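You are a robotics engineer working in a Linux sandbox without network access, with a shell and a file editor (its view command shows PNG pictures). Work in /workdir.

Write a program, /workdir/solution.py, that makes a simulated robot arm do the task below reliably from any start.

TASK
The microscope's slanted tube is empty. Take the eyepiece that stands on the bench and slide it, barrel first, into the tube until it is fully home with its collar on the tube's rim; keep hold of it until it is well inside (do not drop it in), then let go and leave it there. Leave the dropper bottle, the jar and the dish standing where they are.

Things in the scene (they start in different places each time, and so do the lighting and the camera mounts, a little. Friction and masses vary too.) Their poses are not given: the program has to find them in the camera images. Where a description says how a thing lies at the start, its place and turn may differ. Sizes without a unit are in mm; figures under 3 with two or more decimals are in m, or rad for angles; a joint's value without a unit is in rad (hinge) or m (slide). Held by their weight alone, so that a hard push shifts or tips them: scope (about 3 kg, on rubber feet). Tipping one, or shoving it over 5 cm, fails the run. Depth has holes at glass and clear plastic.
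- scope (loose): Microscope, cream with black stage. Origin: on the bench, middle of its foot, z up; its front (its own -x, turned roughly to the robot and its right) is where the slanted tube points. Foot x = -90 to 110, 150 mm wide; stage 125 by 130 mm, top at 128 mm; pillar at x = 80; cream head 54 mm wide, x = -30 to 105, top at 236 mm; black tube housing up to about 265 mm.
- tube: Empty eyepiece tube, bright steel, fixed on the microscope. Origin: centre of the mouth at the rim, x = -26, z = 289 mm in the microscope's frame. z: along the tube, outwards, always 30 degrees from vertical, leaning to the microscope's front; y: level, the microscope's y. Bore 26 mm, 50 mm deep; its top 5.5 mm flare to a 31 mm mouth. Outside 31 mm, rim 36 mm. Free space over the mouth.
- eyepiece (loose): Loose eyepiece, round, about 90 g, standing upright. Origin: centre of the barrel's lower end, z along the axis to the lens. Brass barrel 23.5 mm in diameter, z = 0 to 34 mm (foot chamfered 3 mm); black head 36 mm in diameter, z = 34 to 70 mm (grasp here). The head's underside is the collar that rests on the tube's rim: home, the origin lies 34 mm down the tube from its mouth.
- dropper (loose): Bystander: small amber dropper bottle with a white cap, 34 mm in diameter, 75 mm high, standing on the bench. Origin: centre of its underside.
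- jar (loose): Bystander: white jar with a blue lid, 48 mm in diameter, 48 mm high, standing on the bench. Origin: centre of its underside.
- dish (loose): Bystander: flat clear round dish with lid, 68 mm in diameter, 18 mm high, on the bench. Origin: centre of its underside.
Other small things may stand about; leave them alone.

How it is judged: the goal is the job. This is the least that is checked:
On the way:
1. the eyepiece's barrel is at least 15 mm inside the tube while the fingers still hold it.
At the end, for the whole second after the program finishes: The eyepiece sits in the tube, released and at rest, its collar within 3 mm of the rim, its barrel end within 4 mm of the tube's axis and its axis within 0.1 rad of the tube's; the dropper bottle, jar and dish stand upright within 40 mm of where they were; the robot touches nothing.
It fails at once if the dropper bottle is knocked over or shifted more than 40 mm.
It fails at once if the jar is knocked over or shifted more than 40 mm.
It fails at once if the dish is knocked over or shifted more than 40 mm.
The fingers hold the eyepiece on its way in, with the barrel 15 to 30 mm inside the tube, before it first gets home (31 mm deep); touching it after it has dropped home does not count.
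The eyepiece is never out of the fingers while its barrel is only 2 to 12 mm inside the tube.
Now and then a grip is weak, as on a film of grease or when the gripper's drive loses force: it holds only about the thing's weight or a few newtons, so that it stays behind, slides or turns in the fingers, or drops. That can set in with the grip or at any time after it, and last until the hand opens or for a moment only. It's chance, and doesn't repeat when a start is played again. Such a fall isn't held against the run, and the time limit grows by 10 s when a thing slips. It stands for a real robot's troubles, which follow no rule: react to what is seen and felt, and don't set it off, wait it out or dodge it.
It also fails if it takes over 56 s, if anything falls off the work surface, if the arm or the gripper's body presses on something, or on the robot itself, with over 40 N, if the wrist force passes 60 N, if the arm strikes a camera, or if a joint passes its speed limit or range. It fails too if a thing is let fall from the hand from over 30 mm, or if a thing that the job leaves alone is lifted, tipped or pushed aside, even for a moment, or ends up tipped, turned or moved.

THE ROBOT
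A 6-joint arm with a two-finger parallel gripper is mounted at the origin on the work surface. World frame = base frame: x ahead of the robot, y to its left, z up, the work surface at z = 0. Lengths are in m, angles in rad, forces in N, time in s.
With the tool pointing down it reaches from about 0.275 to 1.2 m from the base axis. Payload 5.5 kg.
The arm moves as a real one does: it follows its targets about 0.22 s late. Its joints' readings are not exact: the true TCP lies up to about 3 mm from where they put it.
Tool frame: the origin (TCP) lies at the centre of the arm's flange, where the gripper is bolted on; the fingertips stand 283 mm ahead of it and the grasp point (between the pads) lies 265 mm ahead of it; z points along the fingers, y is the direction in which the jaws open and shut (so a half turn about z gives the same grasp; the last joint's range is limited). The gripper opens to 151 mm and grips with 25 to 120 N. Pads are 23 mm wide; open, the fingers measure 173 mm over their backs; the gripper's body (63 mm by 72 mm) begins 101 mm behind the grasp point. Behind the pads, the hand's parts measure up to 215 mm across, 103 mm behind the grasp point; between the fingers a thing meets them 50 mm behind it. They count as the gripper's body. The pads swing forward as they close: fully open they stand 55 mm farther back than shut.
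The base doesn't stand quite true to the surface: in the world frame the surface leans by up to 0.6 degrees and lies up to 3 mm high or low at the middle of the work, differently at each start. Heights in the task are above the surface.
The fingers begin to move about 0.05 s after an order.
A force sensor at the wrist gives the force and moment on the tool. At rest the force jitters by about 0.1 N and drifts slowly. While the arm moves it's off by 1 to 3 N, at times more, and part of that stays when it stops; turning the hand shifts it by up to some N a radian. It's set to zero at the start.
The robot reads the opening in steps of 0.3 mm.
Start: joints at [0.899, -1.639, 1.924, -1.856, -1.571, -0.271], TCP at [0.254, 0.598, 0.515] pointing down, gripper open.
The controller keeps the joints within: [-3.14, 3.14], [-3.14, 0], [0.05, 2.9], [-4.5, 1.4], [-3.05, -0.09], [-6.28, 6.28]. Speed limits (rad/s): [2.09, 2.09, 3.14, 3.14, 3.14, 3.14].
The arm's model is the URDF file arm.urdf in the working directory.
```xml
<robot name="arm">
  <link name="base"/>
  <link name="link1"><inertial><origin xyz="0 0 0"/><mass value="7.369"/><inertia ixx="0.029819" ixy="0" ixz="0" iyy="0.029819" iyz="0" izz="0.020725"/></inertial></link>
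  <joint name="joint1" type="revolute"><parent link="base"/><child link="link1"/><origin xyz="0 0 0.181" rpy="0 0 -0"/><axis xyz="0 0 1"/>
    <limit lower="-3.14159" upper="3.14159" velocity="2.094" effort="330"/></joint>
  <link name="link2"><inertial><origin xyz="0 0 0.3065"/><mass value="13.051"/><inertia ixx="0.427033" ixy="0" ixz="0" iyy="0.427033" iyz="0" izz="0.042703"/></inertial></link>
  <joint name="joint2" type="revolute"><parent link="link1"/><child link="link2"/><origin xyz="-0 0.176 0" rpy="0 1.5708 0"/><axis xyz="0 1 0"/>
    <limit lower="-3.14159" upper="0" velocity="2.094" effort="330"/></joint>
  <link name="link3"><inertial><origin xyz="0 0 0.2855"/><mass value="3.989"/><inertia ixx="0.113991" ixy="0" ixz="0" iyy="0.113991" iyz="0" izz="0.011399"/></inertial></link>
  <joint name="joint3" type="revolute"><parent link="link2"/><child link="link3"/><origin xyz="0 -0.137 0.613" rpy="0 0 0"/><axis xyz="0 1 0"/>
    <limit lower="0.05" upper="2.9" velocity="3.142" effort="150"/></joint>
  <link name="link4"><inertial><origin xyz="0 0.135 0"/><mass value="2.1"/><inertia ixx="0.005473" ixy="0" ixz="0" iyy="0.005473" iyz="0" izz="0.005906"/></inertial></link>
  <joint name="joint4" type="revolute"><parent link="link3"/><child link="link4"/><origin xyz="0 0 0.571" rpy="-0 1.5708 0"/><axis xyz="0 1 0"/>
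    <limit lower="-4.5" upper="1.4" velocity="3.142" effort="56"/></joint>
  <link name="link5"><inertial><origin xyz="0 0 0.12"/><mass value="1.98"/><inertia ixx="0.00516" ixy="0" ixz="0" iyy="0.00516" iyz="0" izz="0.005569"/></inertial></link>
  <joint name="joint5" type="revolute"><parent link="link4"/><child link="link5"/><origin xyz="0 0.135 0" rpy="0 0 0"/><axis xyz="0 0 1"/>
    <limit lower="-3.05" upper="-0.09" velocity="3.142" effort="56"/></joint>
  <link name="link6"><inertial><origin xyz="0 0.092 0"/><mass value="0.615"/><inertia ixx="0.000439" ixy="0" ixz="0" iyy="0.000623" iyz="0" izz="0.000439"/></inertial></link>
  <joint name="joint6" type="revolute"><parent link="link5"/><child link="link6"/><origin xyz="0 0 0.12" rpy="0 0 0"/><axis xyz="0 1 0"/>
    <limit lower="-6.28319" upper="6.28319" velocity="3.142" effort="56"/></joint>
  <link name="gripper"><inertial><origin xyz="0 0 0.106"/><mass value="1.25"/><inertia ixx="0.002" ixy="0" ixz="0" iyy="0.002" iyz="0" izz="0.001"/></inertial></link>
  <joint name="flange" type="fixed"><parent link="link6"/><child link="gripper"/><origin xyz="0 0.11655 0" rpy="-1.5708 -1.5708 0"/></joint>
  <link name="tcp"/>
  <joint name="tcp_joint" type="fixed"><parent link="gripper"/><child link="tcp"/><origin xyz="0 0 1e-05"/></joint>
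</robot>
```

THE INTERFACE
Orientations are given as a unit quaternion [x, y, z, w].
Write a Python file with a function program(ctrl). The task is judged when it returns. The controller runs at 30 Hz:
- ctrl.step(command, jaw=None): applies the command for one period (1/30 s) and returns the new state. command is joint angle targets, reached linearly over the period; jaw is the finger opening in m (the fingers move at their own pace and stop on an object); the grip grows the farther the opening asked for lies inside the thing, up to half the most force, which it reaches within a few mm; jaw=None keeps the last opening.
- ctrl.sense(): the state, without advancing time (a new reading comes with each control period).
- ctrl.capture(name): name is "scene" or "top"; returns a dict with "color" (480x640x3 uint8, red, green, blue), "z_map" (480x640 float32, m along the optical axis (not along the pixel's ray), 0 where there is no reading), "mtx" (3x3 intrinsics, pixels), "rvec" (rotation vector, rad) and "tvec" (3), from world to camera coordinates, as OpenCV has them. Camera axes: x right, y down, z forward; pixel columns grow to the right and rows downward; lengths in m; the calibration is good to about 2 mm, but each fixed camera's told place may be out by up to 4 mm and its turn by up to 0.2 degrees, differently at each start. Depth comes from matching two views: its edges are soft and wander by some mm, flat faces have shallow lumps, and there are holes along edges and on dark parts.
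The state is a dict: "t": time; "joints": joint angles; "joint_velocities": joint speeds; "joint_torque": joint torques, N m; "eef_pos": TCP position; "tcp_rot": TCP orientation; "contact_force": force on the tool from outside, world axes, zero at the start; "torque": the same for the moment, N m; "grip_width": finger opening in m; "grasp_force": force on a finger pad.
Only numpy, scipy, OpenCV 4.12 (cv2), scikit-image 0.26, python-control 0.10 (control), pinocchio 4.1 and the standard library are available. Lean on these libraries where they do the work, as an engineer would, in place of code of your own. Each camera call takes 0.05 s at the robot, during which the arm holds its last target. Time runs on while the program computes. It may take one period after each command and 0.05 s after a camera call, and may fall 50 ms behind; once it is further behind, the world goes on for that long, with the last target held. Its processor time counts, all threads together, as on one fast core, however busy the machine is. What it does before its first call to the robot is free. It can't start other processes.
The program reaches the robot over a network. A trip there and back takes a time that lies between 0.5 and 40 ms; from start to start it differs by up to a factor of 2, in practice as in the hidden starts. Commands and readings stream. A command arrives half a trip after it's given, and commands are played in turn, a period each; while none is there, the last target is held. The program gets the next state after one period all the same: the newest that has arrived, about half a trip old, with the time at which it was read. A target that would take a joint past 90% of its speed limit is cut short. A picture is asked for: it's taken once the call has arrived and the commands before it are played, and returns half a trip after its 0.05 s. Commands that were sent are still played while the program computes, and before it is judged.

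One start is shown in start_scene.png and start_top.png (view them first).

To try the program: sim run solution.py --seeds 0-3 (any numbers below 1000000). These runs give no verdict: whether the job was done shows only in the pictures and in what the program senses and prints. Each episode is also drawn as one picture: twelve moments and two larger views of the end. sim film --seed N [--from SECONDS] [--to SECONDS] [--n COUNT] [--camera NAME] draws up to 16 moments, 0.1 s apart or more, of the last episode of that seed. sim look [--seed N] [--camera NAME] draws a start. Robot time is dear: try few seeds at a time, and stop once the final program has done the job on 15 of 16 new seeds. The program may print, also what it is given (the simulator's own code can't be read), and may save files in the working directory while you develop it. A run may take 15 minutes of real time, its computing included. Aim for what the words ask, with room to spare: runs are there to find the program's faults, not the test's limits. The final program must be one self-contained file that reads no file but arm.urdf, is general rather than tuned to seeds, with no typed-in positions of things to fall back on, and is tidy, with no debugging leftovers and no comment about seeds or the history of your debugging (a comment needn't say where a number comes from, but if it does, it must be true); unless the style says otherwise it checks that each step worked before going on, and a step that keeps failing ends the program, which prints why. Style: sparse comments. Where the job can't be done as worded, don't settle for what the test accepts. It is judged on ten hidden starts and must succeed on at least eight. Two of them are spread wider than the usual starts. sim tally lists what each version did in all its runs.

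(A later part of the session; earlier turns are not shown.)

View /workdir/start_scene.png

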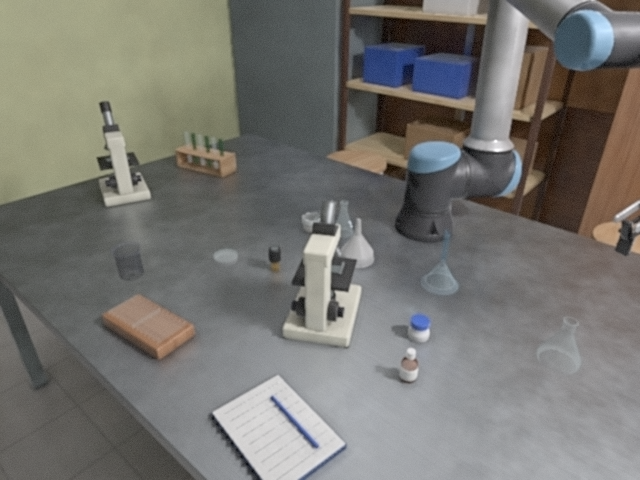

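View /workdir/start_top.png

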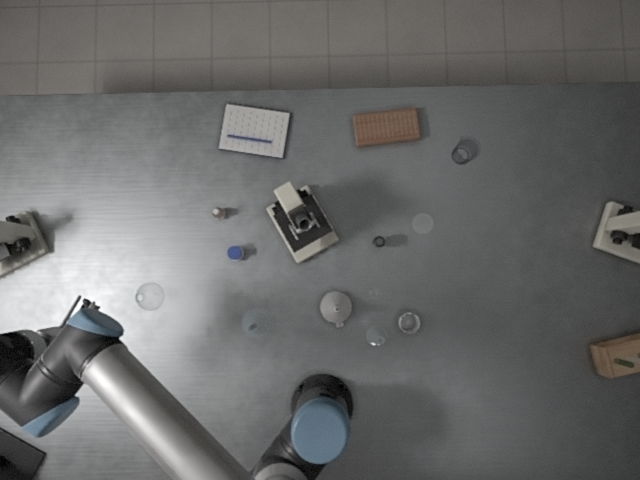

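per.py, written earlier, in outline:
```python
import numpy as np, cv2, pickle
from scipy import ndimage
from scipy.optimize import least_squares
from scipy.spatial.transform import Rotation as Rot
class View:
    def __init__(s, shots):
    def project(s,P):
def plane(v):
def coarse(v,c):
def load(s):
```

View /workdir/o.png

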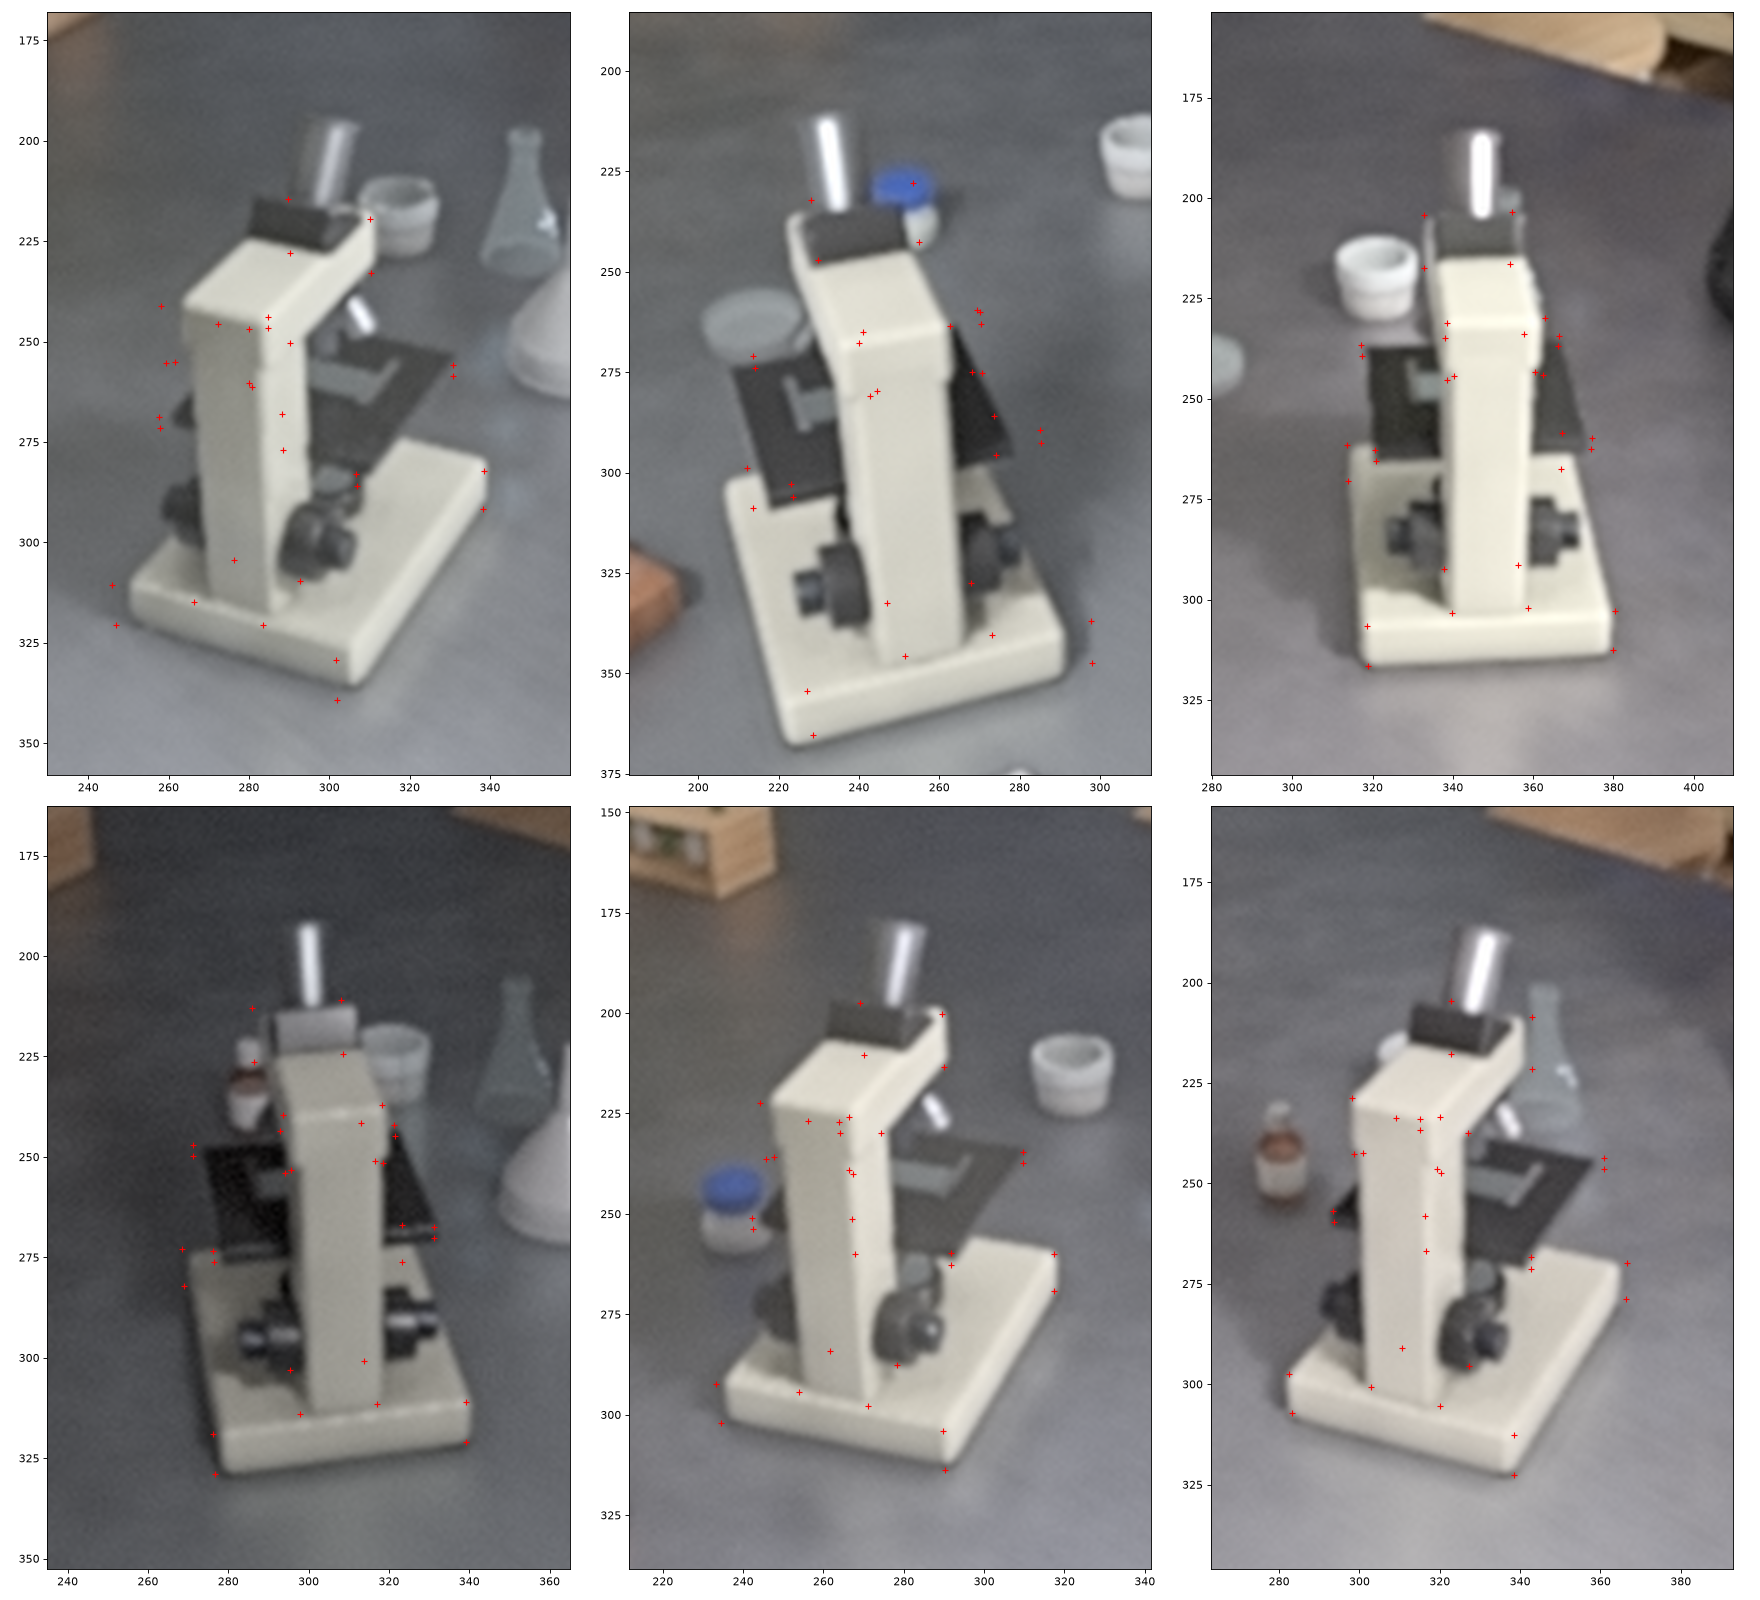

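```bash
cd /workdir; cat > per2.py <<'E'
from per import *
import itertools
# x0 x1 y0 y1 z0 z1 rounding polarity
BOXES=np.array([[-90,110,-75,75,4,34,4,1e3],[-62.5,62.5,-65,65,120,128,1,-1e3],[-30,105,-27,27,200,236,4,1e3],[58,102,-23,23,34,200,4,1e3]])*1e-3
BLOCK=np.array([[-40,34,-24,24,236,265],[-45,-5,-18,18,260,298],[55,105,-62,62,50,100],[-30,30,-25,25,140,200]])*1e-3
def hidden(P,eye,boxes):
    d=eye-P; lo=(boxes[:,None,0:6:2]-P)/d; hi=(boxes[:,None,1:6:2]-P)/d
    a=np.minimum(lo,hi).max(2); b=np.maximum(lo,hi).min(2)
    return ((a<b)&(b>0)).any(0)
def outline(eye,boxes=BOXES,step=.004):
    out=[]
    for bi,b in enumerate(boxes):
        r=b[6]; lim=b[:6].reshape(3,2)+[r,-r]
        others=np.vstack([np.delete(boxes,bi,0)[:,:6],BLOCK])+np.tile([-.003,.003],3)
        for ax in range(3):
            i,j=(ax+1)%3,(ax+2)%3
            for si,sj in itertools.product((0,1),(0,1)):
                fi=(eye[i]-lim[i,si])*(2*si-1)>0; fj=(eye[j]-lim[j,sj])*(2*sj-1)>0
                if fi==fj: continue
                s=np.arange(lim[ax,0]+.004,lim[ax,1]-.004,step)
                if not len(s): continue
                P=np.zeros((len(s),3));P[:,ax]=s;P[:,i]=lim[i,si];P[:,j]=lim[j,sj]
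                n=np.cross(np.eye(3)[ax],eye-P[0]);n/=np.linalg.norm(n)
                if n@(P[0]-lim.mean(1))<0:n=-n
                P=P+r*n;k=~hidden(P,eye,others)
                out.append(np.c_[P,np.tile(np.r_[n,b[7],bi*100+ax*10+si*2+sj],(len(s),1))][k])
    return np.vstack(out)
def profiles(img,uv,n,offs):
    m=(uv[:,None]+offs[None,:,None]*n[:,None]).astype(np.float32)
    return ndimage.map_coordinates(img,[m[...,1],m[...,0]],order=1,mode='nearest')
def find_edges(img,uv,n,pol,w):
    offs=np.arange(-w,w+.01,.25)
    g=(profiles(img,uv,n,offs-.75)-profiles(img,uv,n,offs+.75))*pol[:,None]
    g=ndimage.gaussian_filter1d(g,1.5,axis=1,mode='nearest')
    k=g.argmax(1);ok=(k>0)&(k<len(offs)-1);k=k.clip(1,len(offs)-2);r=np.arange(len(k))
    a,b,c=g[r,k-1],g[r,k],g[r,k+1]
    d=offs[k]+.25*.5*(a-c)/np.minimum(a-2*b+c,-1e-6)
    return uv+np.where(ok,d,0)[:,None]*n,np.where(ok,np.clip(b/25-.15,0,1),0)
def proj(v,P,cc):
    R=cv2.Rodrigues(cc[3:6])[0]
    return v.project((P-v.eye-cc[:3])@R+v.eye)
def normals(v,P,N):
    n=v.project(P+1e-3*N)-v.project(P);return n/np.linalg.norm(n,axis=1,keepdims=True)
def pose(x):
    return frame(x[[0,1,3]],np.r_[x[4:6],0])[0],x[:3]
def fit(views,c,p,boxes=BOXES):
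    x0=np.r_[p[:2],p[:2]@c[:2]+c[2],p[2],c[:2],np.zeros(14)];x=x0.copy()
    sig=np.r_[.02,.02,.005,.2,.003,.003,np.tile([.003]*3+[.002]*3+[.3],2)]
    gray=[v.rgb[...,:2].mean(2) for v in views]
    for rnd,(use,w) in enumerate([((0,),4),((0,),2),((0,1),2.5),((0,1),1.5),((0,1),1.5)]):
        R,o=pose(x);obs=[]
        for i in use:
            v=views[i];cc=x[6+7*i:13+7*i]
            E=outline((v.eye-o)@R,boxes);P=E[:,:3]@R.T+o;uv=proj(v,P,cc);n=normals(v,P,E[:,3:6]@R.T)
            if i==1 and rnd==2:
                sh=np.array(list(itertools.product(range(-12,13),repeat=2)));g=cv2.GaussianBlur(gray[i],(0,0),1)
                a=np.rint(uv-1.5*n+sh[:,None]).astype(int);b=np.rint(uv+1.5*n+sh[:,None]).astype(int)
                sc=np.clip((g[a[...,1],a[...,0]]-g[b[...,1],b[...,0]])*E[:,6],-40,40).sum(1);uv=uv+sh[sc.argmax()]
            m,wt=find_edges(gray[i],uv,n,E[:,6],w);obs.append((i,E,n,m,wt))
        def raw(x):
            R,o=pose(x);return [((proj(views[i],E[:,:3]@R.T+o,x[6+7*i:13+7*i])-m)*n).sum(1)+x[12+7*i]*E[:,6] for i,E,n,m,wt in obs]
        def res(x):
            return np.concatenate([r*ob[4]/.4 for r,ob in zip(raw(x),obs)]+[(x-x0)/sig])
        r=least_squares(res,x,x_scale=sig,loss='soft_l1',max_nfev=15);x=r.x
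    return x,obs,raw(x)
E
cat > v5.py <<'E'
from per2 import *
import time
import matplotlib; matplotlib.use('Agg'); import matplotlib.pyplot as plt
np.set_printoptions(linewidth=200,suppress=True,precision=2)
fig,ax=plt.subplots(2,4,figsize=(24,16));st={}
M=np.array([-.026,0,.289]);a=np.array([-.5,0,.866]);th=np.linspace(0,6.3,40)[:,None];ring=M+.018*(np.cos(th)*[0,1,0]+np.sin(th)*[.866,0,.5])
for s in range(12):
    vs=load(s);c=plane(vs[0]);p=coarse(vs[0],c);t0=time.time();x,obs,raw=fit(vs,c,p)
    print(s,round(time.time()-t0,2),(x[:2]-p[:2])*1e3,np.degrees(np.r_[x[3]-p[2],x[4:6]-c[:2]]),x[6:12]*1e3,x[13:19]*1e3,x[[12,19]],[round(np.median(abs(r)),2) for r in raw])
    R,o=pose(x)
    for (i,E,n,m,wt),r in zip(obs,raw):
        for e in np.unique(E[:,7]):
            k=(E[:,7]==e)&(wt>.3)
            if k.sum()>2: st.setdefault((i,int(e)),[]).append(np.median(r[k]))
        if s in (0,1,6,9):
            A=ax[i,(0,1,6,9).index(s)];v=vs[i];cc=x[6+7*i:13+7*i];u=proj(v,np.array([0,0,.14])@R.T+o,cc);h=(50,90)[i]
            A.imshow(v.rgb/255,interpolation='lanczos');A.set_xlim(u[0]-h*.8,u[0]+h*.8);A.set_ylim(u[1]+h,u[1]-h)
            A.plot(*proj(v,E[:,:3]@R.T+o,cc).T,'r.',ms=2);A.plot(*m[wt>0].T,'g.',ms=2);A.plot(*proj(v,ring@R.T+o,cc).T,'y',lw=.6)
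for k in sorted(st):print(k,len(st[k]),np.mean(st[k]).round(2),np.std(st[k]).round(2))
plt.tight_layout();plt.savefig('o.png',dpi=80)
E
python v5.py
```

View /workdir/o.png

```text
0 0.33 [-4.08 -0.93] [2.46 0.22 0.14] [ 2.06 -0.48  5.33 -1.06  5.24 -0.78] [ -1.9    0.5   -1.18   0.27 -10.08   0.07] [0.13 0.24] [np.float64(0.16), np.float64(0.16)]
1 0.34 [ 8.   -5.91] [ 0.24 -0.11 -0.18] [ 0.48 -1.24  1.31 -2.43 -0.02 -2.27] [-0.66  1.41  0.53  8.87 -0.97  0.92] [-0.03  0.34] [np.float64(0.08), np.float64(0.21)]
2 0.31 [-4.07  1.65] [ 0.16 -0.07  0.12] [-0.75 -2.78  0.27  0.01  7.38  0.21] [ 0.85  2.69  1.65 -5.11 -4.47 -0.83] [0.2  0.33] [np.float64(0.14), np.float64(0.28)]
3 0.31 [-0.34  0.72] [-1.35 -0.04 -0.03] [-0.91  1.83  3.86 -0.85  1.03  4.34] [ 0.92 -1.86 -0.89  3.71 -1.74 -1.08] [0.11 0.4 ] [np.float64(0.16), np.float64(0.16)]
4 0.33 [-0.94 -0.21] [2.81 0.13 0.04] [ 0.45 -0.69  9.91 -1.25  2.3   1.05] [-0.43  0.69 -4.96  1.63 -6.67 -1.77] [0.1  0.24] [np.float64(0.18), np.float64(0.17)]
5 0.35 [4.63 2.24] [ 0.7  -0.05 -0.15] [ 0.42 -0.23  8.93 -0.27  0.48  2.23] [-0.53  0.18 -2.58  2.52 -4.41 -3.35] [0.06 0.38] [np.float64(0.15), np.float64(0.12)]
6 0.35 [ 1.75 -0.86] [-0.38  0.02  0.14] [ 3.07  1.07  5.6  -3.18  0.99  0.08] [-3.19 -1.05 -1.    2.44 -8.95 -0.35] [0.02 0.39] [np.float64(0.14), np.float64(0.21)]
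7 0.29 [-0.32  0.89] [0.99 0.   0.07] [ 0.14 -0.69  1.63 -1.05  4.1  -0.23] [ -0.13   0.66   0.13   0.2  -14.08  -0.07] [0.13 0.43] [np.float64(0.17), np.float64(0.32)]
8 0.25 [-0.31  0.27] [ 0.3  -0.02  0.  ] [ 0.17  2.49  0.46 -2.36  0.87 -0.4 ] [-0.17 -2.51  1.19  6.58 -0.77  1.3 ] [0.01 0.21] [np.float64(0.22), np.float64(0.2)]
9 0.33 [-7.2 -3.9] [-0.06 -0.13 -0.23] [-4.22 -1.18  1.14 -0.53  3.98  2.22] [ 5.19  1.29  0.64  1.12 -2.9  -1.47] [0.03 0.18] [np.float64(0.11), np.float64(0.2)]
10 0.25 [-1.24  0.7 ] [0.57 0.18 0.09] [ 0.9   1.72  3.95 -0.08  1.55 -0.02] [-0.87 -1.75 -2.53  0.54 -1.74  0.35] [0.16 0.26] [np.float64(0.15), np.float64(0.14)]
11 0.31 [-0.39 -2.01] [0.74 0.16 0.06] [ 1.31 -1.62  5.58 -0.3   1.75  0.37] [-1.3   1.68 -1.45 -0.25 -1.93 -1.67] [0.14 0.3 ] [np.float64(0.14), np.float64(0.17)]
(0, 1) 12 0.28 0.21
(0, 2) 6 -0.05 0.06
(0, 3) 6 -0.05 0.03
(0, 10) 10 0.09 0.1
(0, 12) 2 0.13 0.08
(0, 20) 9 0.32 0.26
(0, 21) 6 0.23 0.32
(0, 23) 5 0.18 0.1
(0, 101) 11 -0.12 0.13
(0, 102) 7 0.23 0.13
(0, 103) 5 0.24 0.06
(0, 110) 12 -0.11 0.05
(0, 113) 6 0.19 0.19
(0, 201) 12 0.26 0.35
(0, 202) 12 -0.17 0.08
(0, 213) 12 -0.09 0.16
(0, 223) 11 0.24 0.16
(0, 323) 2 -0.3 0.0
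(1, 0) 4 -0.02 0.04
(1, 1) 3 0.13 0.04
(1, 2) 8 -0.05 0.06
(1, 3) 4 -0.08 0.05
(1, 11) 12 0.04 0.11
(1, 12) 8 0.01 0.17
(1, 20) 4 -0.05 0.35
(1, 21) 8 0.04 0.15
(1, 22) 8 0.22 0.14
(1, 23) 4 0.2 0.13
(1, 100) 4 0.23 0.24
(1, 101) 8 -0.19 0.15
(1, 102) 8 0.34 0.26
(1, 103) 4 0.06 0.11
(1, 111) 12 -0.5 0.3
(1, 112) 12 -0.27 0.17
(1, 200) 4 0.16 0.15
(1, 201) 8 0.21 0.26
(1, 202) 8 0.38 0.15
(1, 203) 4 0.18 0.43
(1, 220) 3 -0.37 0.28
(1, 221) 8 -0.07 0.23
(1, 222) 7 0.8 0.46
(1, 223) 4 0.31 0.23
(1, 320) 4 -0.56 0.17
(1, 321) 8 -0.45 0.13
(1, 322) 8 -0.26 0.11
(1, 323) 4 -0.2 0.12
```

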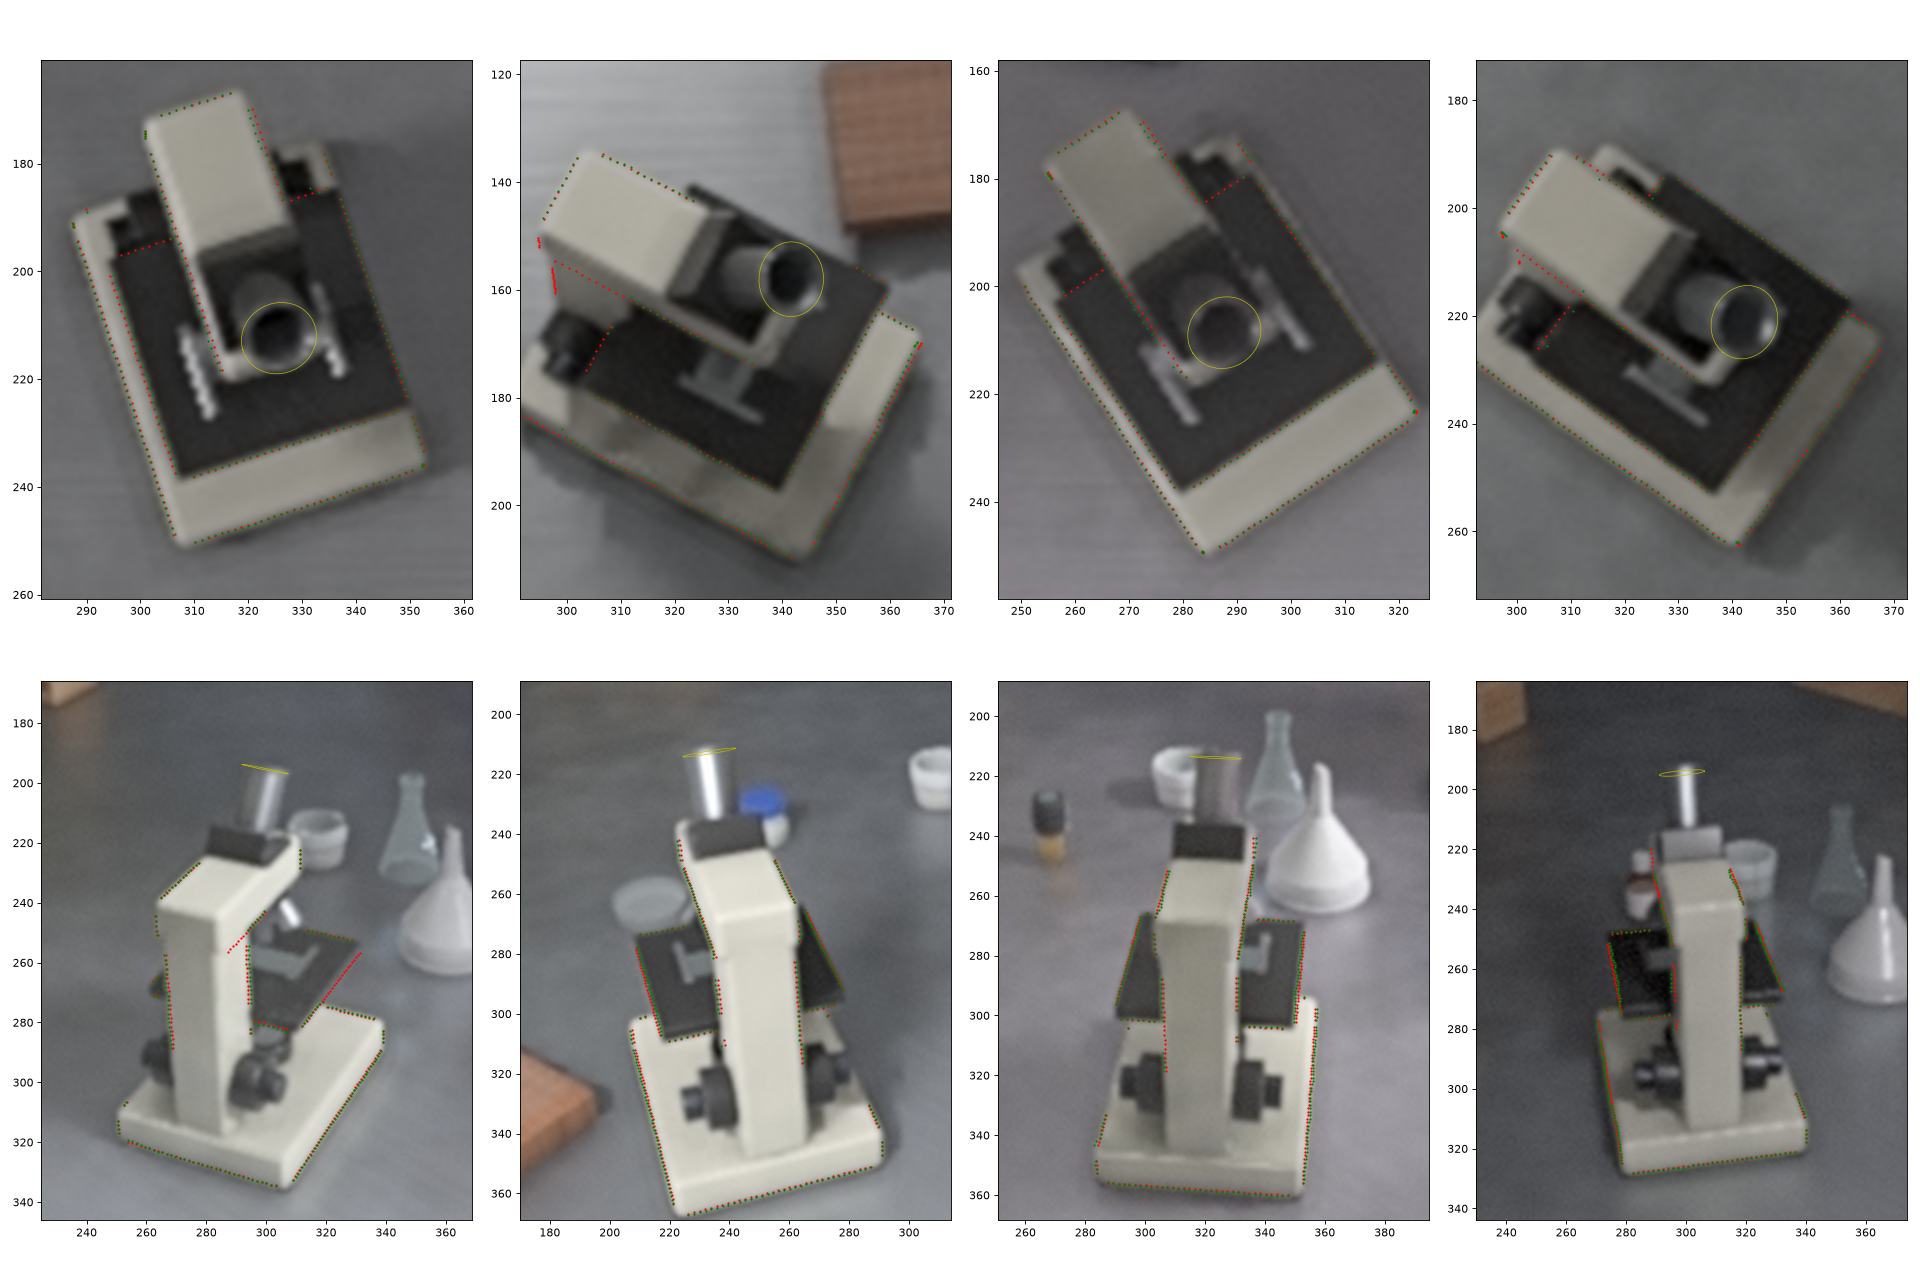

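```bash
cd /workdir; cat > v6.py <<'E'
from per2 import *
import matplotlib; matplotlib.use('Agg'); import matplotlib.pyplot as plt
px=[(75,185),(626-494,232),(1306-988,238),(1558-1482,196),(304,585-364),(816-494,481-364),(1335-988,595-364),(1541-1482,596-364),(104,901-728),(843-494,870-728),(1057-988,891-728),(1557-1482,912-728)]
fig,ax=plt.subplots(6,6,figsize=(22,22));ax=ax.reshape(2,3,6)
for s in range(12):
    t,sc=load(s);c=plane(t);u,v=int(px[s][0]/1.3+140),int(px[s][1]/1.3+90);sl=np.s_[v-20:v+20,u-20:u+20]
    h=t.P[...,2]-t.P[...,:2]@c[:2]-c[2]
    d=t.R.T@np.linalg.inv(t.K)@[u,v,1];P=t.eye+d*(.06-t.eye[2])/d[2];print(P.round(3))
    ax[s//6,0,s%6].imshow(np.clip(t.rgb[sl]/180,0,1));ax[s//6,1,s%6].imshow(np.where(t.valid,h,np.nan)[sl],vmin=0,vmax=.08,cmap='turbo')
    u,v=sc.project(P-[0,0,.025]).astype(int);ax[s//6,2,s%6].imshow(np.clip(sc.rgb[v-25:v+25,u-25:u+25]/200,0,1))
plt.tight_layout();plt.savefig('o.png',dpi=70)
E
python v6.py
```

View /workdir/o.png

```text
[0.532 0.343 0.06 ]
[0.422 0.227 0.06 ]
[ 0.408 -0.223  0.06 ]
[0.475 0.373 0.06 ]
[ 0.454 -0.162  0.06 ]
[ 0.674 -0.23   0.06 ]
[ 0.429 -0.284  0.06 ]
[0.41  0.404 0.06 ]
[0.542 0.267 0.06 ]
[ 0.631 -0.291  0.06 ]
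[0.545 0.363 0.06 ]
[0.533 0.374 0.06 ]
```

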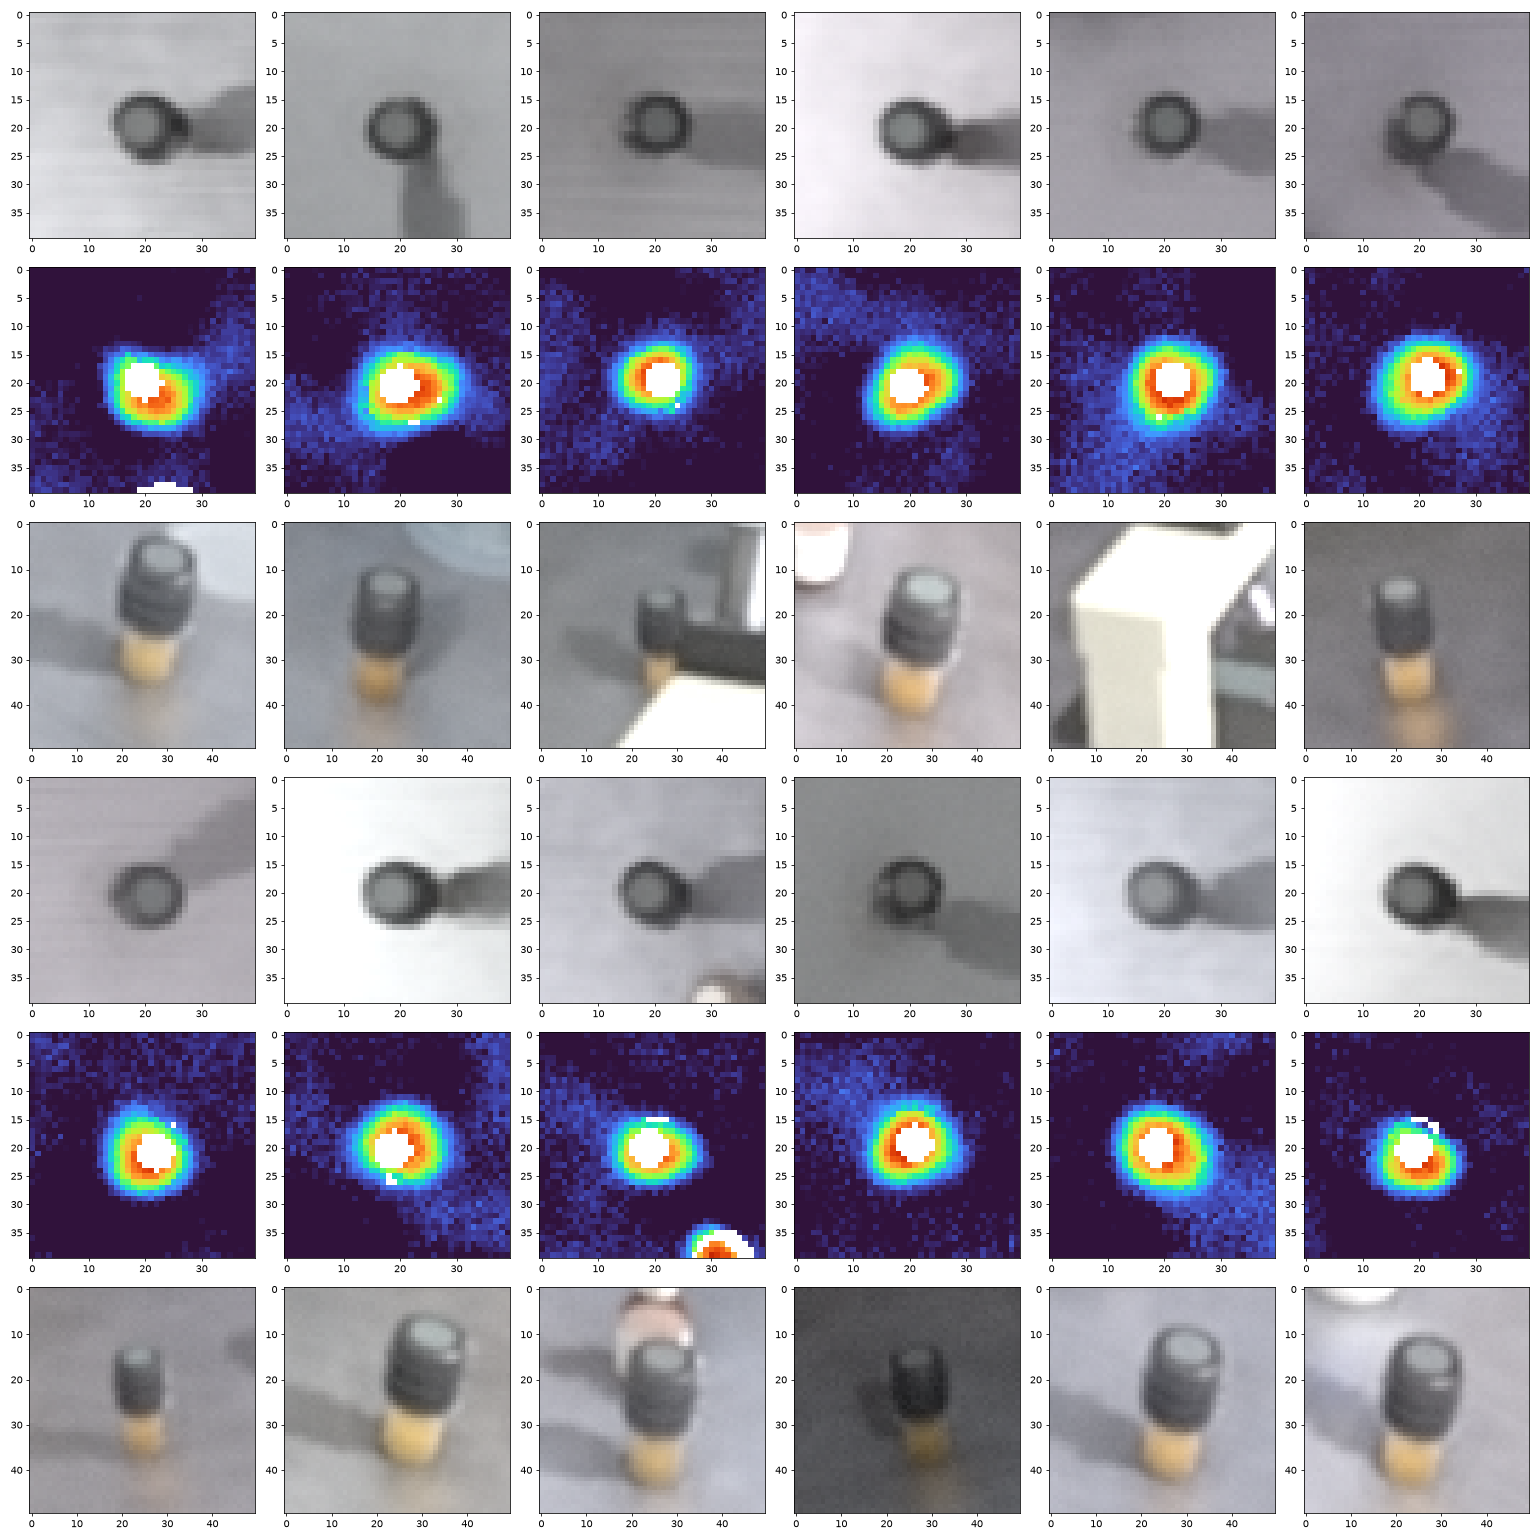

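```bash
cd /workdir; cat > mot.py <<'E'
import pinocchio as pin
class Arm:
    def __init__(s,ctrl):
        s.c=ctrl;s.m=pin.buildModelFromUrdf('arm.urdf');s.d=s.m.createData();s.f=s.m.getFrameId('tcp')
        s.s=ctrl.sense();s.q=np.array(s.s['joints']);s.R,s.p=s.fk(s.q);s.log=[]
    def fk(s,q):
        pin.framesForwardKinematics(s.m,s.d,q);T=s.d.oMf[s.f];return T.rotation.copy(),T.translation+T.rotation[:,2]*.265
    def ik(s,R,p,q):
        G=pin.SE3(R,p-R[:,2]*.265)
        for _ in range(30):
            pin.framesForwardKinematics(s.m,s.d,q);e=pin.log6(s.d.oMf[s.f].actInv(G)).vector
            if abs(e).max()<1e-6:break
            q=q+np.linalg.solve(pin.computeFrameJacobian(s.m,s.d,q,s.f),e)
        return q
    def step(s,R=None,p=None,jaw=None):
        if R is not None: s.q=s.ik(R,p,s.q);s.R,s.p=R,p
        s.s=s.c.step(s.q,jaw);s.log.append((dict(s.s),s.p.copy(),s.q.copy()))
    def wait(s,T,jaw=None):
        for _ in range(int(T*30)):s.step(jaw=jaw)
    def move(s,R,p,T,jaw=None):
        R0,p0=s.R,s.p;w=pin.log3(R@R0.T);n=int(T*30)
        for i in range(1,n+1):
            u=i/n;u=u**3*(10-15*u+6*u*u);s.step(pin.exp3(w*u)@R0,p0+(p-p0)*u,jaw)
def find_eye(t,c,R,o):
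    h=t.P[...,2]-t.P[...,:2]@c[:2]-c[2];g=t.rgb.mean(2)
    lab,n=ndimage.label(ndimage.binary_fill_holes(t.valid&(h>.03)));best=(9,None)
    for i,sl in enumerate(ndimage.find_objects(lab),1):
        m=lab[sl]==i
        if not 60<m.sum()<260:continue
        k=m&t.valid[sl];P=t.P[sl][k].mean(0)
        if not(.045<np.percentile(h[sl][k],90)<.09) or not(.25<P[0]<.9 and abs(P[1])<.6):continue
        y,x=np.array(ndimage.center_of_mass(m))+[sl[0].start,sl[1].start];y,x=int(y),int(x)
        bg=np.median(g[y-15:y+15,x-15:x+15]);sc=np.percentile(t.rgb[sl][m].max(1),85)/bg
        if sc<best[0]:best=(sc,P)
    P=best[1];P[2]=P[:2]@c[:2]+c[2];return P
def program(ctrl):
    A=Arm(ctrl);out={}
    shot=lambda n=2:{k:[ctrl.capture(k) for _ in range(n)] for k in('top','scene')}
    out['init']=sh=shot(3);vs=View(sh['top']),View(sh['scene']);c=plane(vs[0]);x,_,_=fit(vs,c,coarse(vs[0],c));R,o=pose(x)
    E=find_eye(vs[0],c,R,o);print(E,x[:4],ctrl.sense()['t'])
    D=np.c_[R[:,0],-R[:,1],-R[:,2]]
    if np.trace(D.T@A.R)<1: D=D*[-1,-1,1]
    def look(name):
        A.wait(.5);out[name]=shot();out[name]['s']=ctrl.sense();print(name,A.s['t'],A.s['contact_force'].round(2),A.s['grip_width'],A.s['grasp_force'])
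    A.move(A.R,A.p+[0,0,.1],.8,.066);A.move(D,E+[0,0,.3],1.5);A.move(D,E+[0,0,.11],1);look('above')
    A.move(D,E+[0,0,.056],.8);A.wait(.3);A.wait(1,.025);look('grasp');A.move(D,E+[0,0,.1],.6);look('lift');A.move(D,E+[0,0,.42],1.2)
    ax=R@[-.5,0,.866];M=o+R@[-.026,0,.289];T=pin.exp3(-R[:,1]*np.pi/6)@D
    A.move(T,M+ax*.08,2);look('hover')
    A.move(T,M+ax*.08+R@[0.0,-.13,0],1);look('side')
    A.move(pin.exp3(-R[:,1]*np.pi/3)@D,M+ax*.08+R@[0.0,-.13,0],1.2);look('side60')
    A.move(T,M+ax*.08,1.5);look('hover2')
    A.move(D,E+[0,0,.42],2);A.move(D,E+[0,0,.057],1.5);A.wait(.4);A.wait(.7,.066);A.move(D,E+[0,0,.2],1)
    out['log']=A.log;pickle.dump(out,open('data/exp_%.6f.pkl'%abs(sh['top'][0]['tvec'][0]),'wb'))
E
(cat per.py; tail -n +2 per2.py; cat mot.py) > exp.py; sim run exp.py --seeds 0-1; ls pics data
```

```text
seed 0: stopped at 22.60 s: the force at the wrist passed 60 N (22.6 s, 0.39 s of it while the program computed)
  peaks (forces smoothed over 0.04 s; joint_speed as a share of its limit): {'wrist_N': 65.9, 'joint_speed': 0.55}
  printed:
    [0.52546127 0.33854629 0.00662214] [ 0.57848817 -0.0306946  -0.00367649  0.31157085] 0.8083
    above 4.6083 [ 1.45 -1.02  0.06] 0.066013 0.0
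    grasp 7.4833 [ 1.53 -0.75  6.54] 0.032875 61.46098490262375
    lift 8.8667 [ 1.51 -1.06 -0.23] 0.024985 0.0
    hover 12.85 [ 1.38 -1.05  1.21] 0.024985 0.0
    side 14.625 [ 1.35 -1.34  1.05] 0.024985 0.0
    side60 16.6083 [ 0.76 -1.27  1.88] 0.024985 0.0
    hover2 18.8917 [ 1.51 -1.08  1.28] 0.024985 0.0
seed 1: stopped at 24.88 s: the program stopped with an error, or used up its computing time (24.88 s, 0.41 s of it while the program computed)
  peaks (forces smoothed over 0.04 s; joint_speed as a share of its limit): {'wrist_N': 13.86, 'joint_speed': 0.47}
  printed:
    Traceback (most recent call last):
      File "/workdir/exp.py", line 158, in program
        out['log']=A.log;pickle.dump(out,open('data/exp_%.6f.pkl'%abs(sh['top'][0]['tvec'][0]),'wb'))
                         ~~~~~~~~~~~^^^^^^^^^^^^^^^^^^^^^^^^^^^^^^^^^^^^^^^^^^^^^^^^^^^^^^^^^^^^^^^^^
    OSError: [Errno 27] File too large
    [0.41830155 0.22035055 0.00606429] [ 0.70917456 -0.05613452 -0.01390806  1.05636191] 0.8333
    above 4.6333 [ 0.13  0.09 -0.16] 0.066013 0.0
    grasp 7.525 [-1.94  0.08 10.62] 0.032612 60.771873819467146
    lift 8.9167 [-0.36  0.09 -1.06] 0.032612 60.86049791338155
    hover 12.9083 [-0.41 -0.35 -1.54] 0.032612 60.86819946882315
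    side 14.7 [-0.09 -0.33 -1.49] 0.032612 60.86828711384442
    side60 16.6917 [-0.38 -0.7  -2.03] 0.032612 60.902939181542024
    hover2 18.9833 [-0.27 -0.61 -1.64] 0.032612 60.86847685306566
seed 0 drawn, picture: /workdir/pics/film_14_0.png
seed 1 drawn, picture: /workdir/pics/film_14_1.png
2 run
data:
exp_0.005698.pkl
s0.pkl
s1.pkl
s10.pkl
s11.pkl
s2.pkl
s3.pkl
s4.pkl
s5.pkl
s6.pkl
s7.pkl
s8.pkl
s9.pkl

pics:
film_14_0.png
film_14_1.png
look_2.png
part_0_0.png
```

View /workdir/pics/film_14_0.png

View /workdir/pics/film_14_1.png

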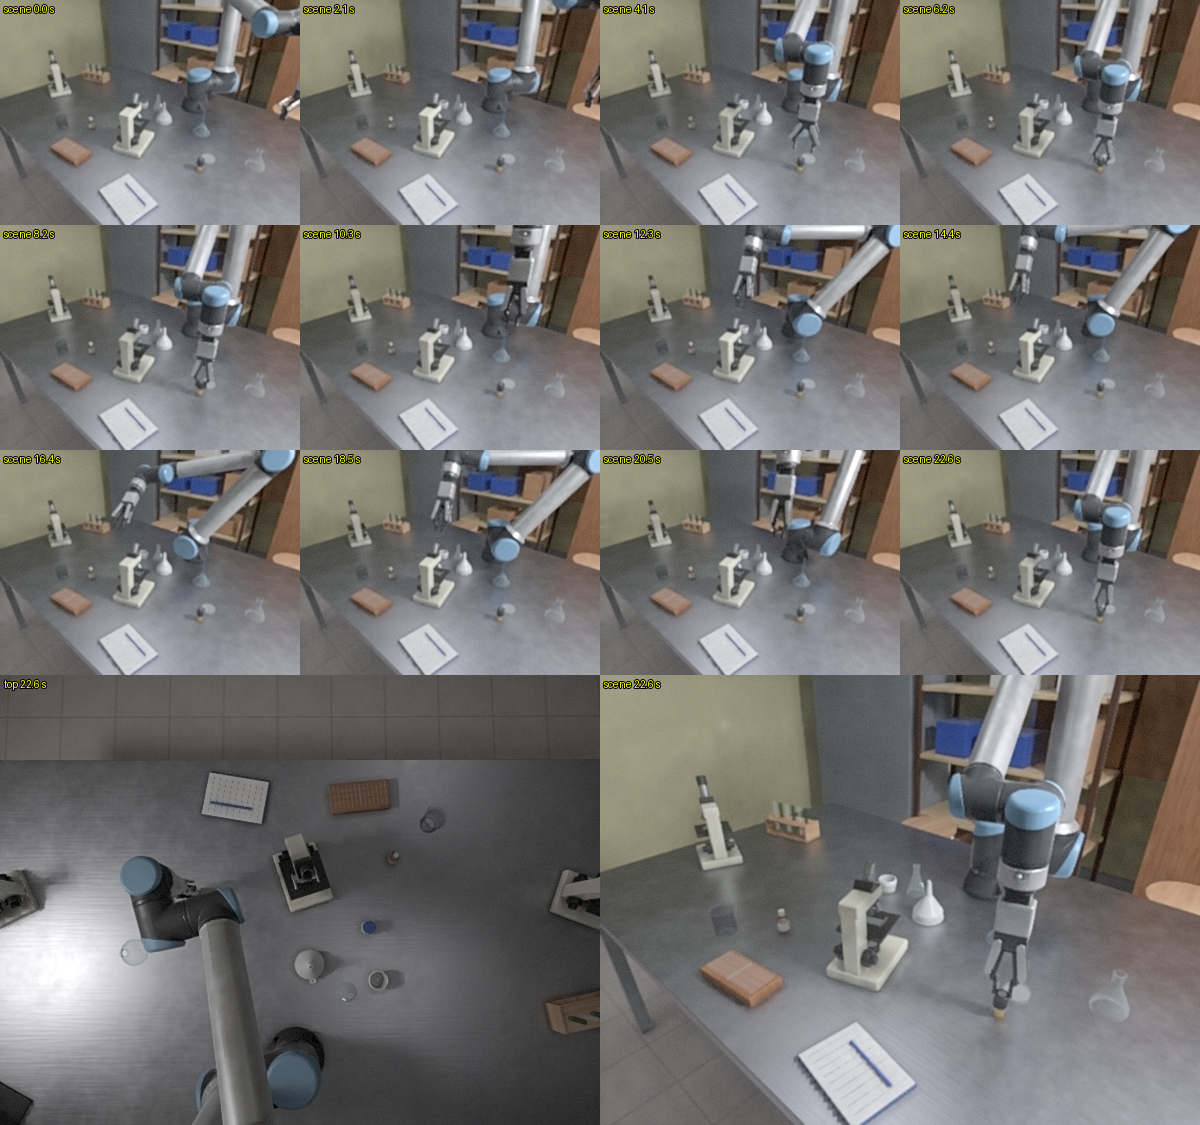

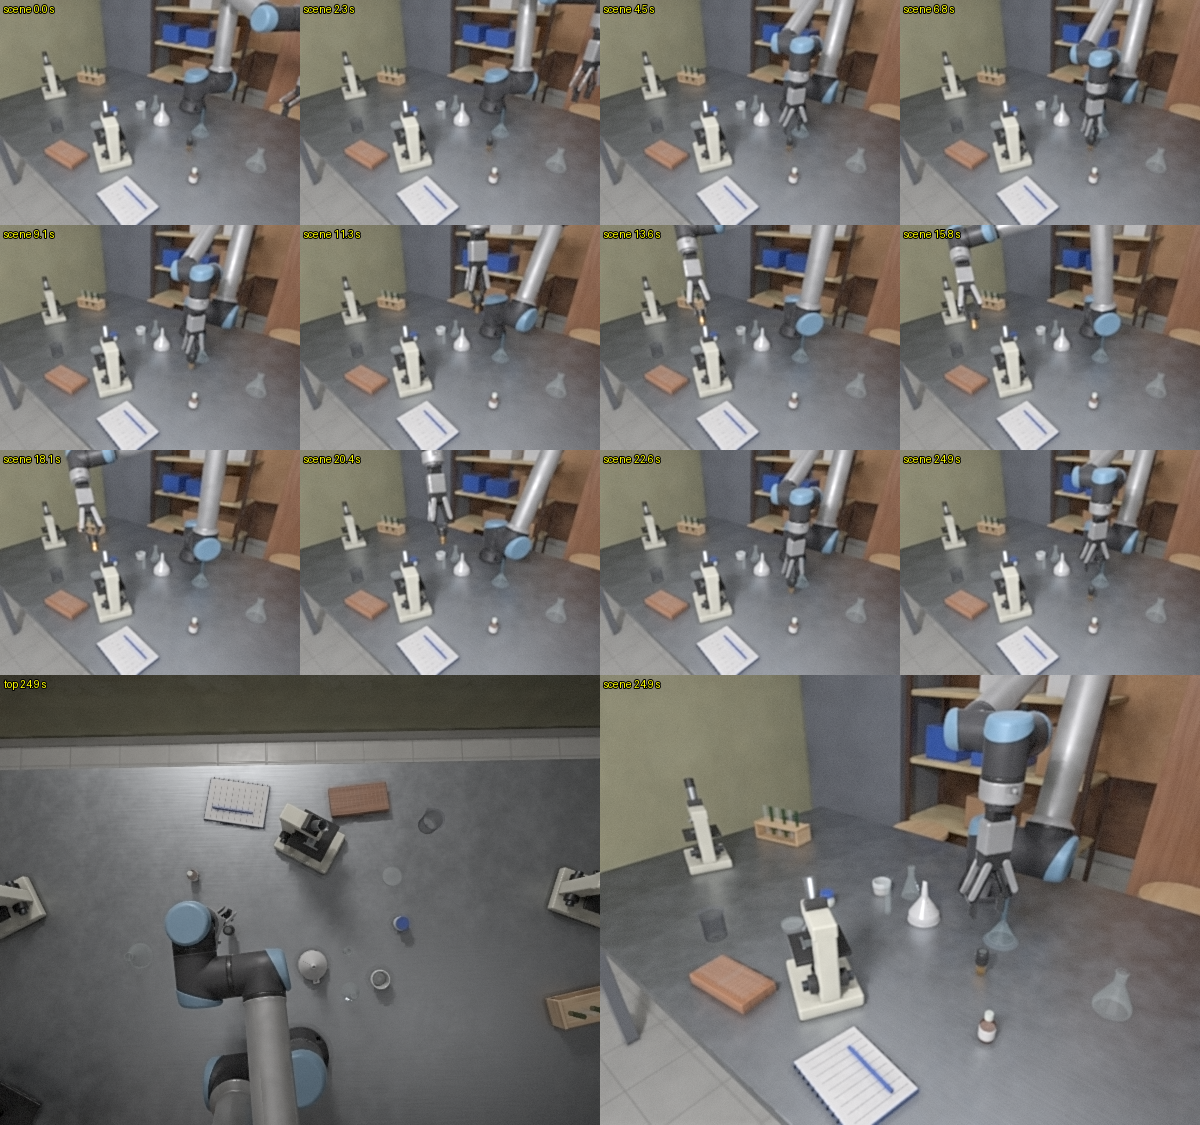

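```bash
cd /workdir; rm data/exp_*; python - <<'E'
t=open('mot.py').read()
t=t.replace("out[name]=shot();","out[name]=shot(1);")
t=t.replace("    A.move(D,E+[0,0,.42],2);A.move(D,E+[0,0,.057],1.5);A.wait(.4);A.wait(.7,.066);A.move(D,E+[0,0,.2],1)\n","")
t=t.replace("    A.move(T,M+ax*.08,1.5);look('hover2')\n","")
t=t.replace("E+[0,0,.056]","E+[0,0,.050]")
open('mot.py','w').write(t)
E
(cat per.py; tail -n +2 per2.py; cat mot.py) > exp.py; sim run exp.py --seeds 0-1;sim run exp.py --seeds 9; ls -la data/exp*
```

```text
seed 0: ran (17.18 s, 0.22 s of it while the program computed)
  peaks (forces smoothed over 0.04 s; joint_speed as a share of its limit): {'wrist_N': 8.62, 'joint_speed': 0.55}
  printed:
    [0.52546127 0.33854629 0.00662214] [ 0.57848817 -0.0306946  -0.00367649  0.31157085] 0.6333
    above 4.4333 [ 1.49 -0.94 -0.09] 0.066013 0.0
    grasp 7.1667 [ 1.43 -1.02  6.  ] 0.033401 61.17399183443206
    lift 8.4083 [ 1.42 -1.23 -0.96] 0.033401 60.62812208646476
    hover 12.25 [ 1.56 -0.98  0.11] 0.033401 60.59154775413105
    side 13.8917 [ 1.52 -1.03 -0.05] 0.033401 60.592017492528505
    side60 15.7333 [ 0.67 -1.34  1.04] 0.033401 60.632185870553755
seed 1: ran (17.16 s, 0.12 s of it while the program computed)
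  peaks (forces smoothed over 0.04 s; joint_speed as a share of its limit): {'wrist_N': 11.88, 'joint_speed': 0.47}
  printed:
    [0.41830155 0.22035055 0.00606429] [ 0.70917456 -0.05613452 -0.01390806  1.05636191] 0.55
    above 4.35 [-0.31  0.14  0.15] 0.066013 0.0
    grasp 7.1 [-1.78 -0.05  9.9 ] 0.033138 60.78796863266689
    lift 8.35 [-0.12 -0.06 -0.95] 0.033138 60.74423482581551
    hover 12.2 [-0.3  -0.34 -1.67] 0.033138 60.755794903398055
    side 13.85 [-0.32 -0.31 -1.76] 0.033138 60.755734877020586
    side60 15.7 [-0.4  -0.93 -2.45] 0.033138 60.789890298838145
seed 0 drawn, picture: /workdir/pics/film_16_0.png
seed 1 drawn, picture: /workdir/pics/film_16_1.png
2 run
seed 9: ran (17.3 s, 0.34 s of it while the program computed)
  peaks (forces smoothed over 0.04 s; joint_speed as a share of its limit): {'wrist_N': 8.27, 'joint_speed': 0.9}
  printed:
    [ 0.63406412 -0.29392408  0.0011496 ] [ 0.54616492 -0.05769258 -0.01304254  0.92176559] 0.75
    above 4.55 [-0.09 -0.07  0.17] 0.066013 0.0
    grasp 7.2917 [-0.47  0.17  5.93] 0.033664 61.10735433628179
    lift 8.5333 [-0.32 -0.35 -1.41] 0.033664 60.65215479584367
    hover 12.3667 [ 0.01 -0.56 -1.12] 0.033664 60.65569656567277
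    side 14.0083 [-0.26 -0.51 -1.5 ] 0.033664 60.65577477745137
    side60 15.85 [-0.36 -0.59 -1.22] 0.033664 60.70337047287467
seed 9 drawn, picture: /workdir/pics/film_17_9.png
1 run
-rw-r--r-- 1 agent agent 39007456 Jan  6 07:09 data/exp_0.003828.pkl
-rw-r--r-- 1 agent agent 39007456 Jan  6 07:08 data/exp_0.005698.pkl
-rw-r--r-- 1 agent agent 39007456 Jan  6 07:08 data/exp_0.012826.pkl
```

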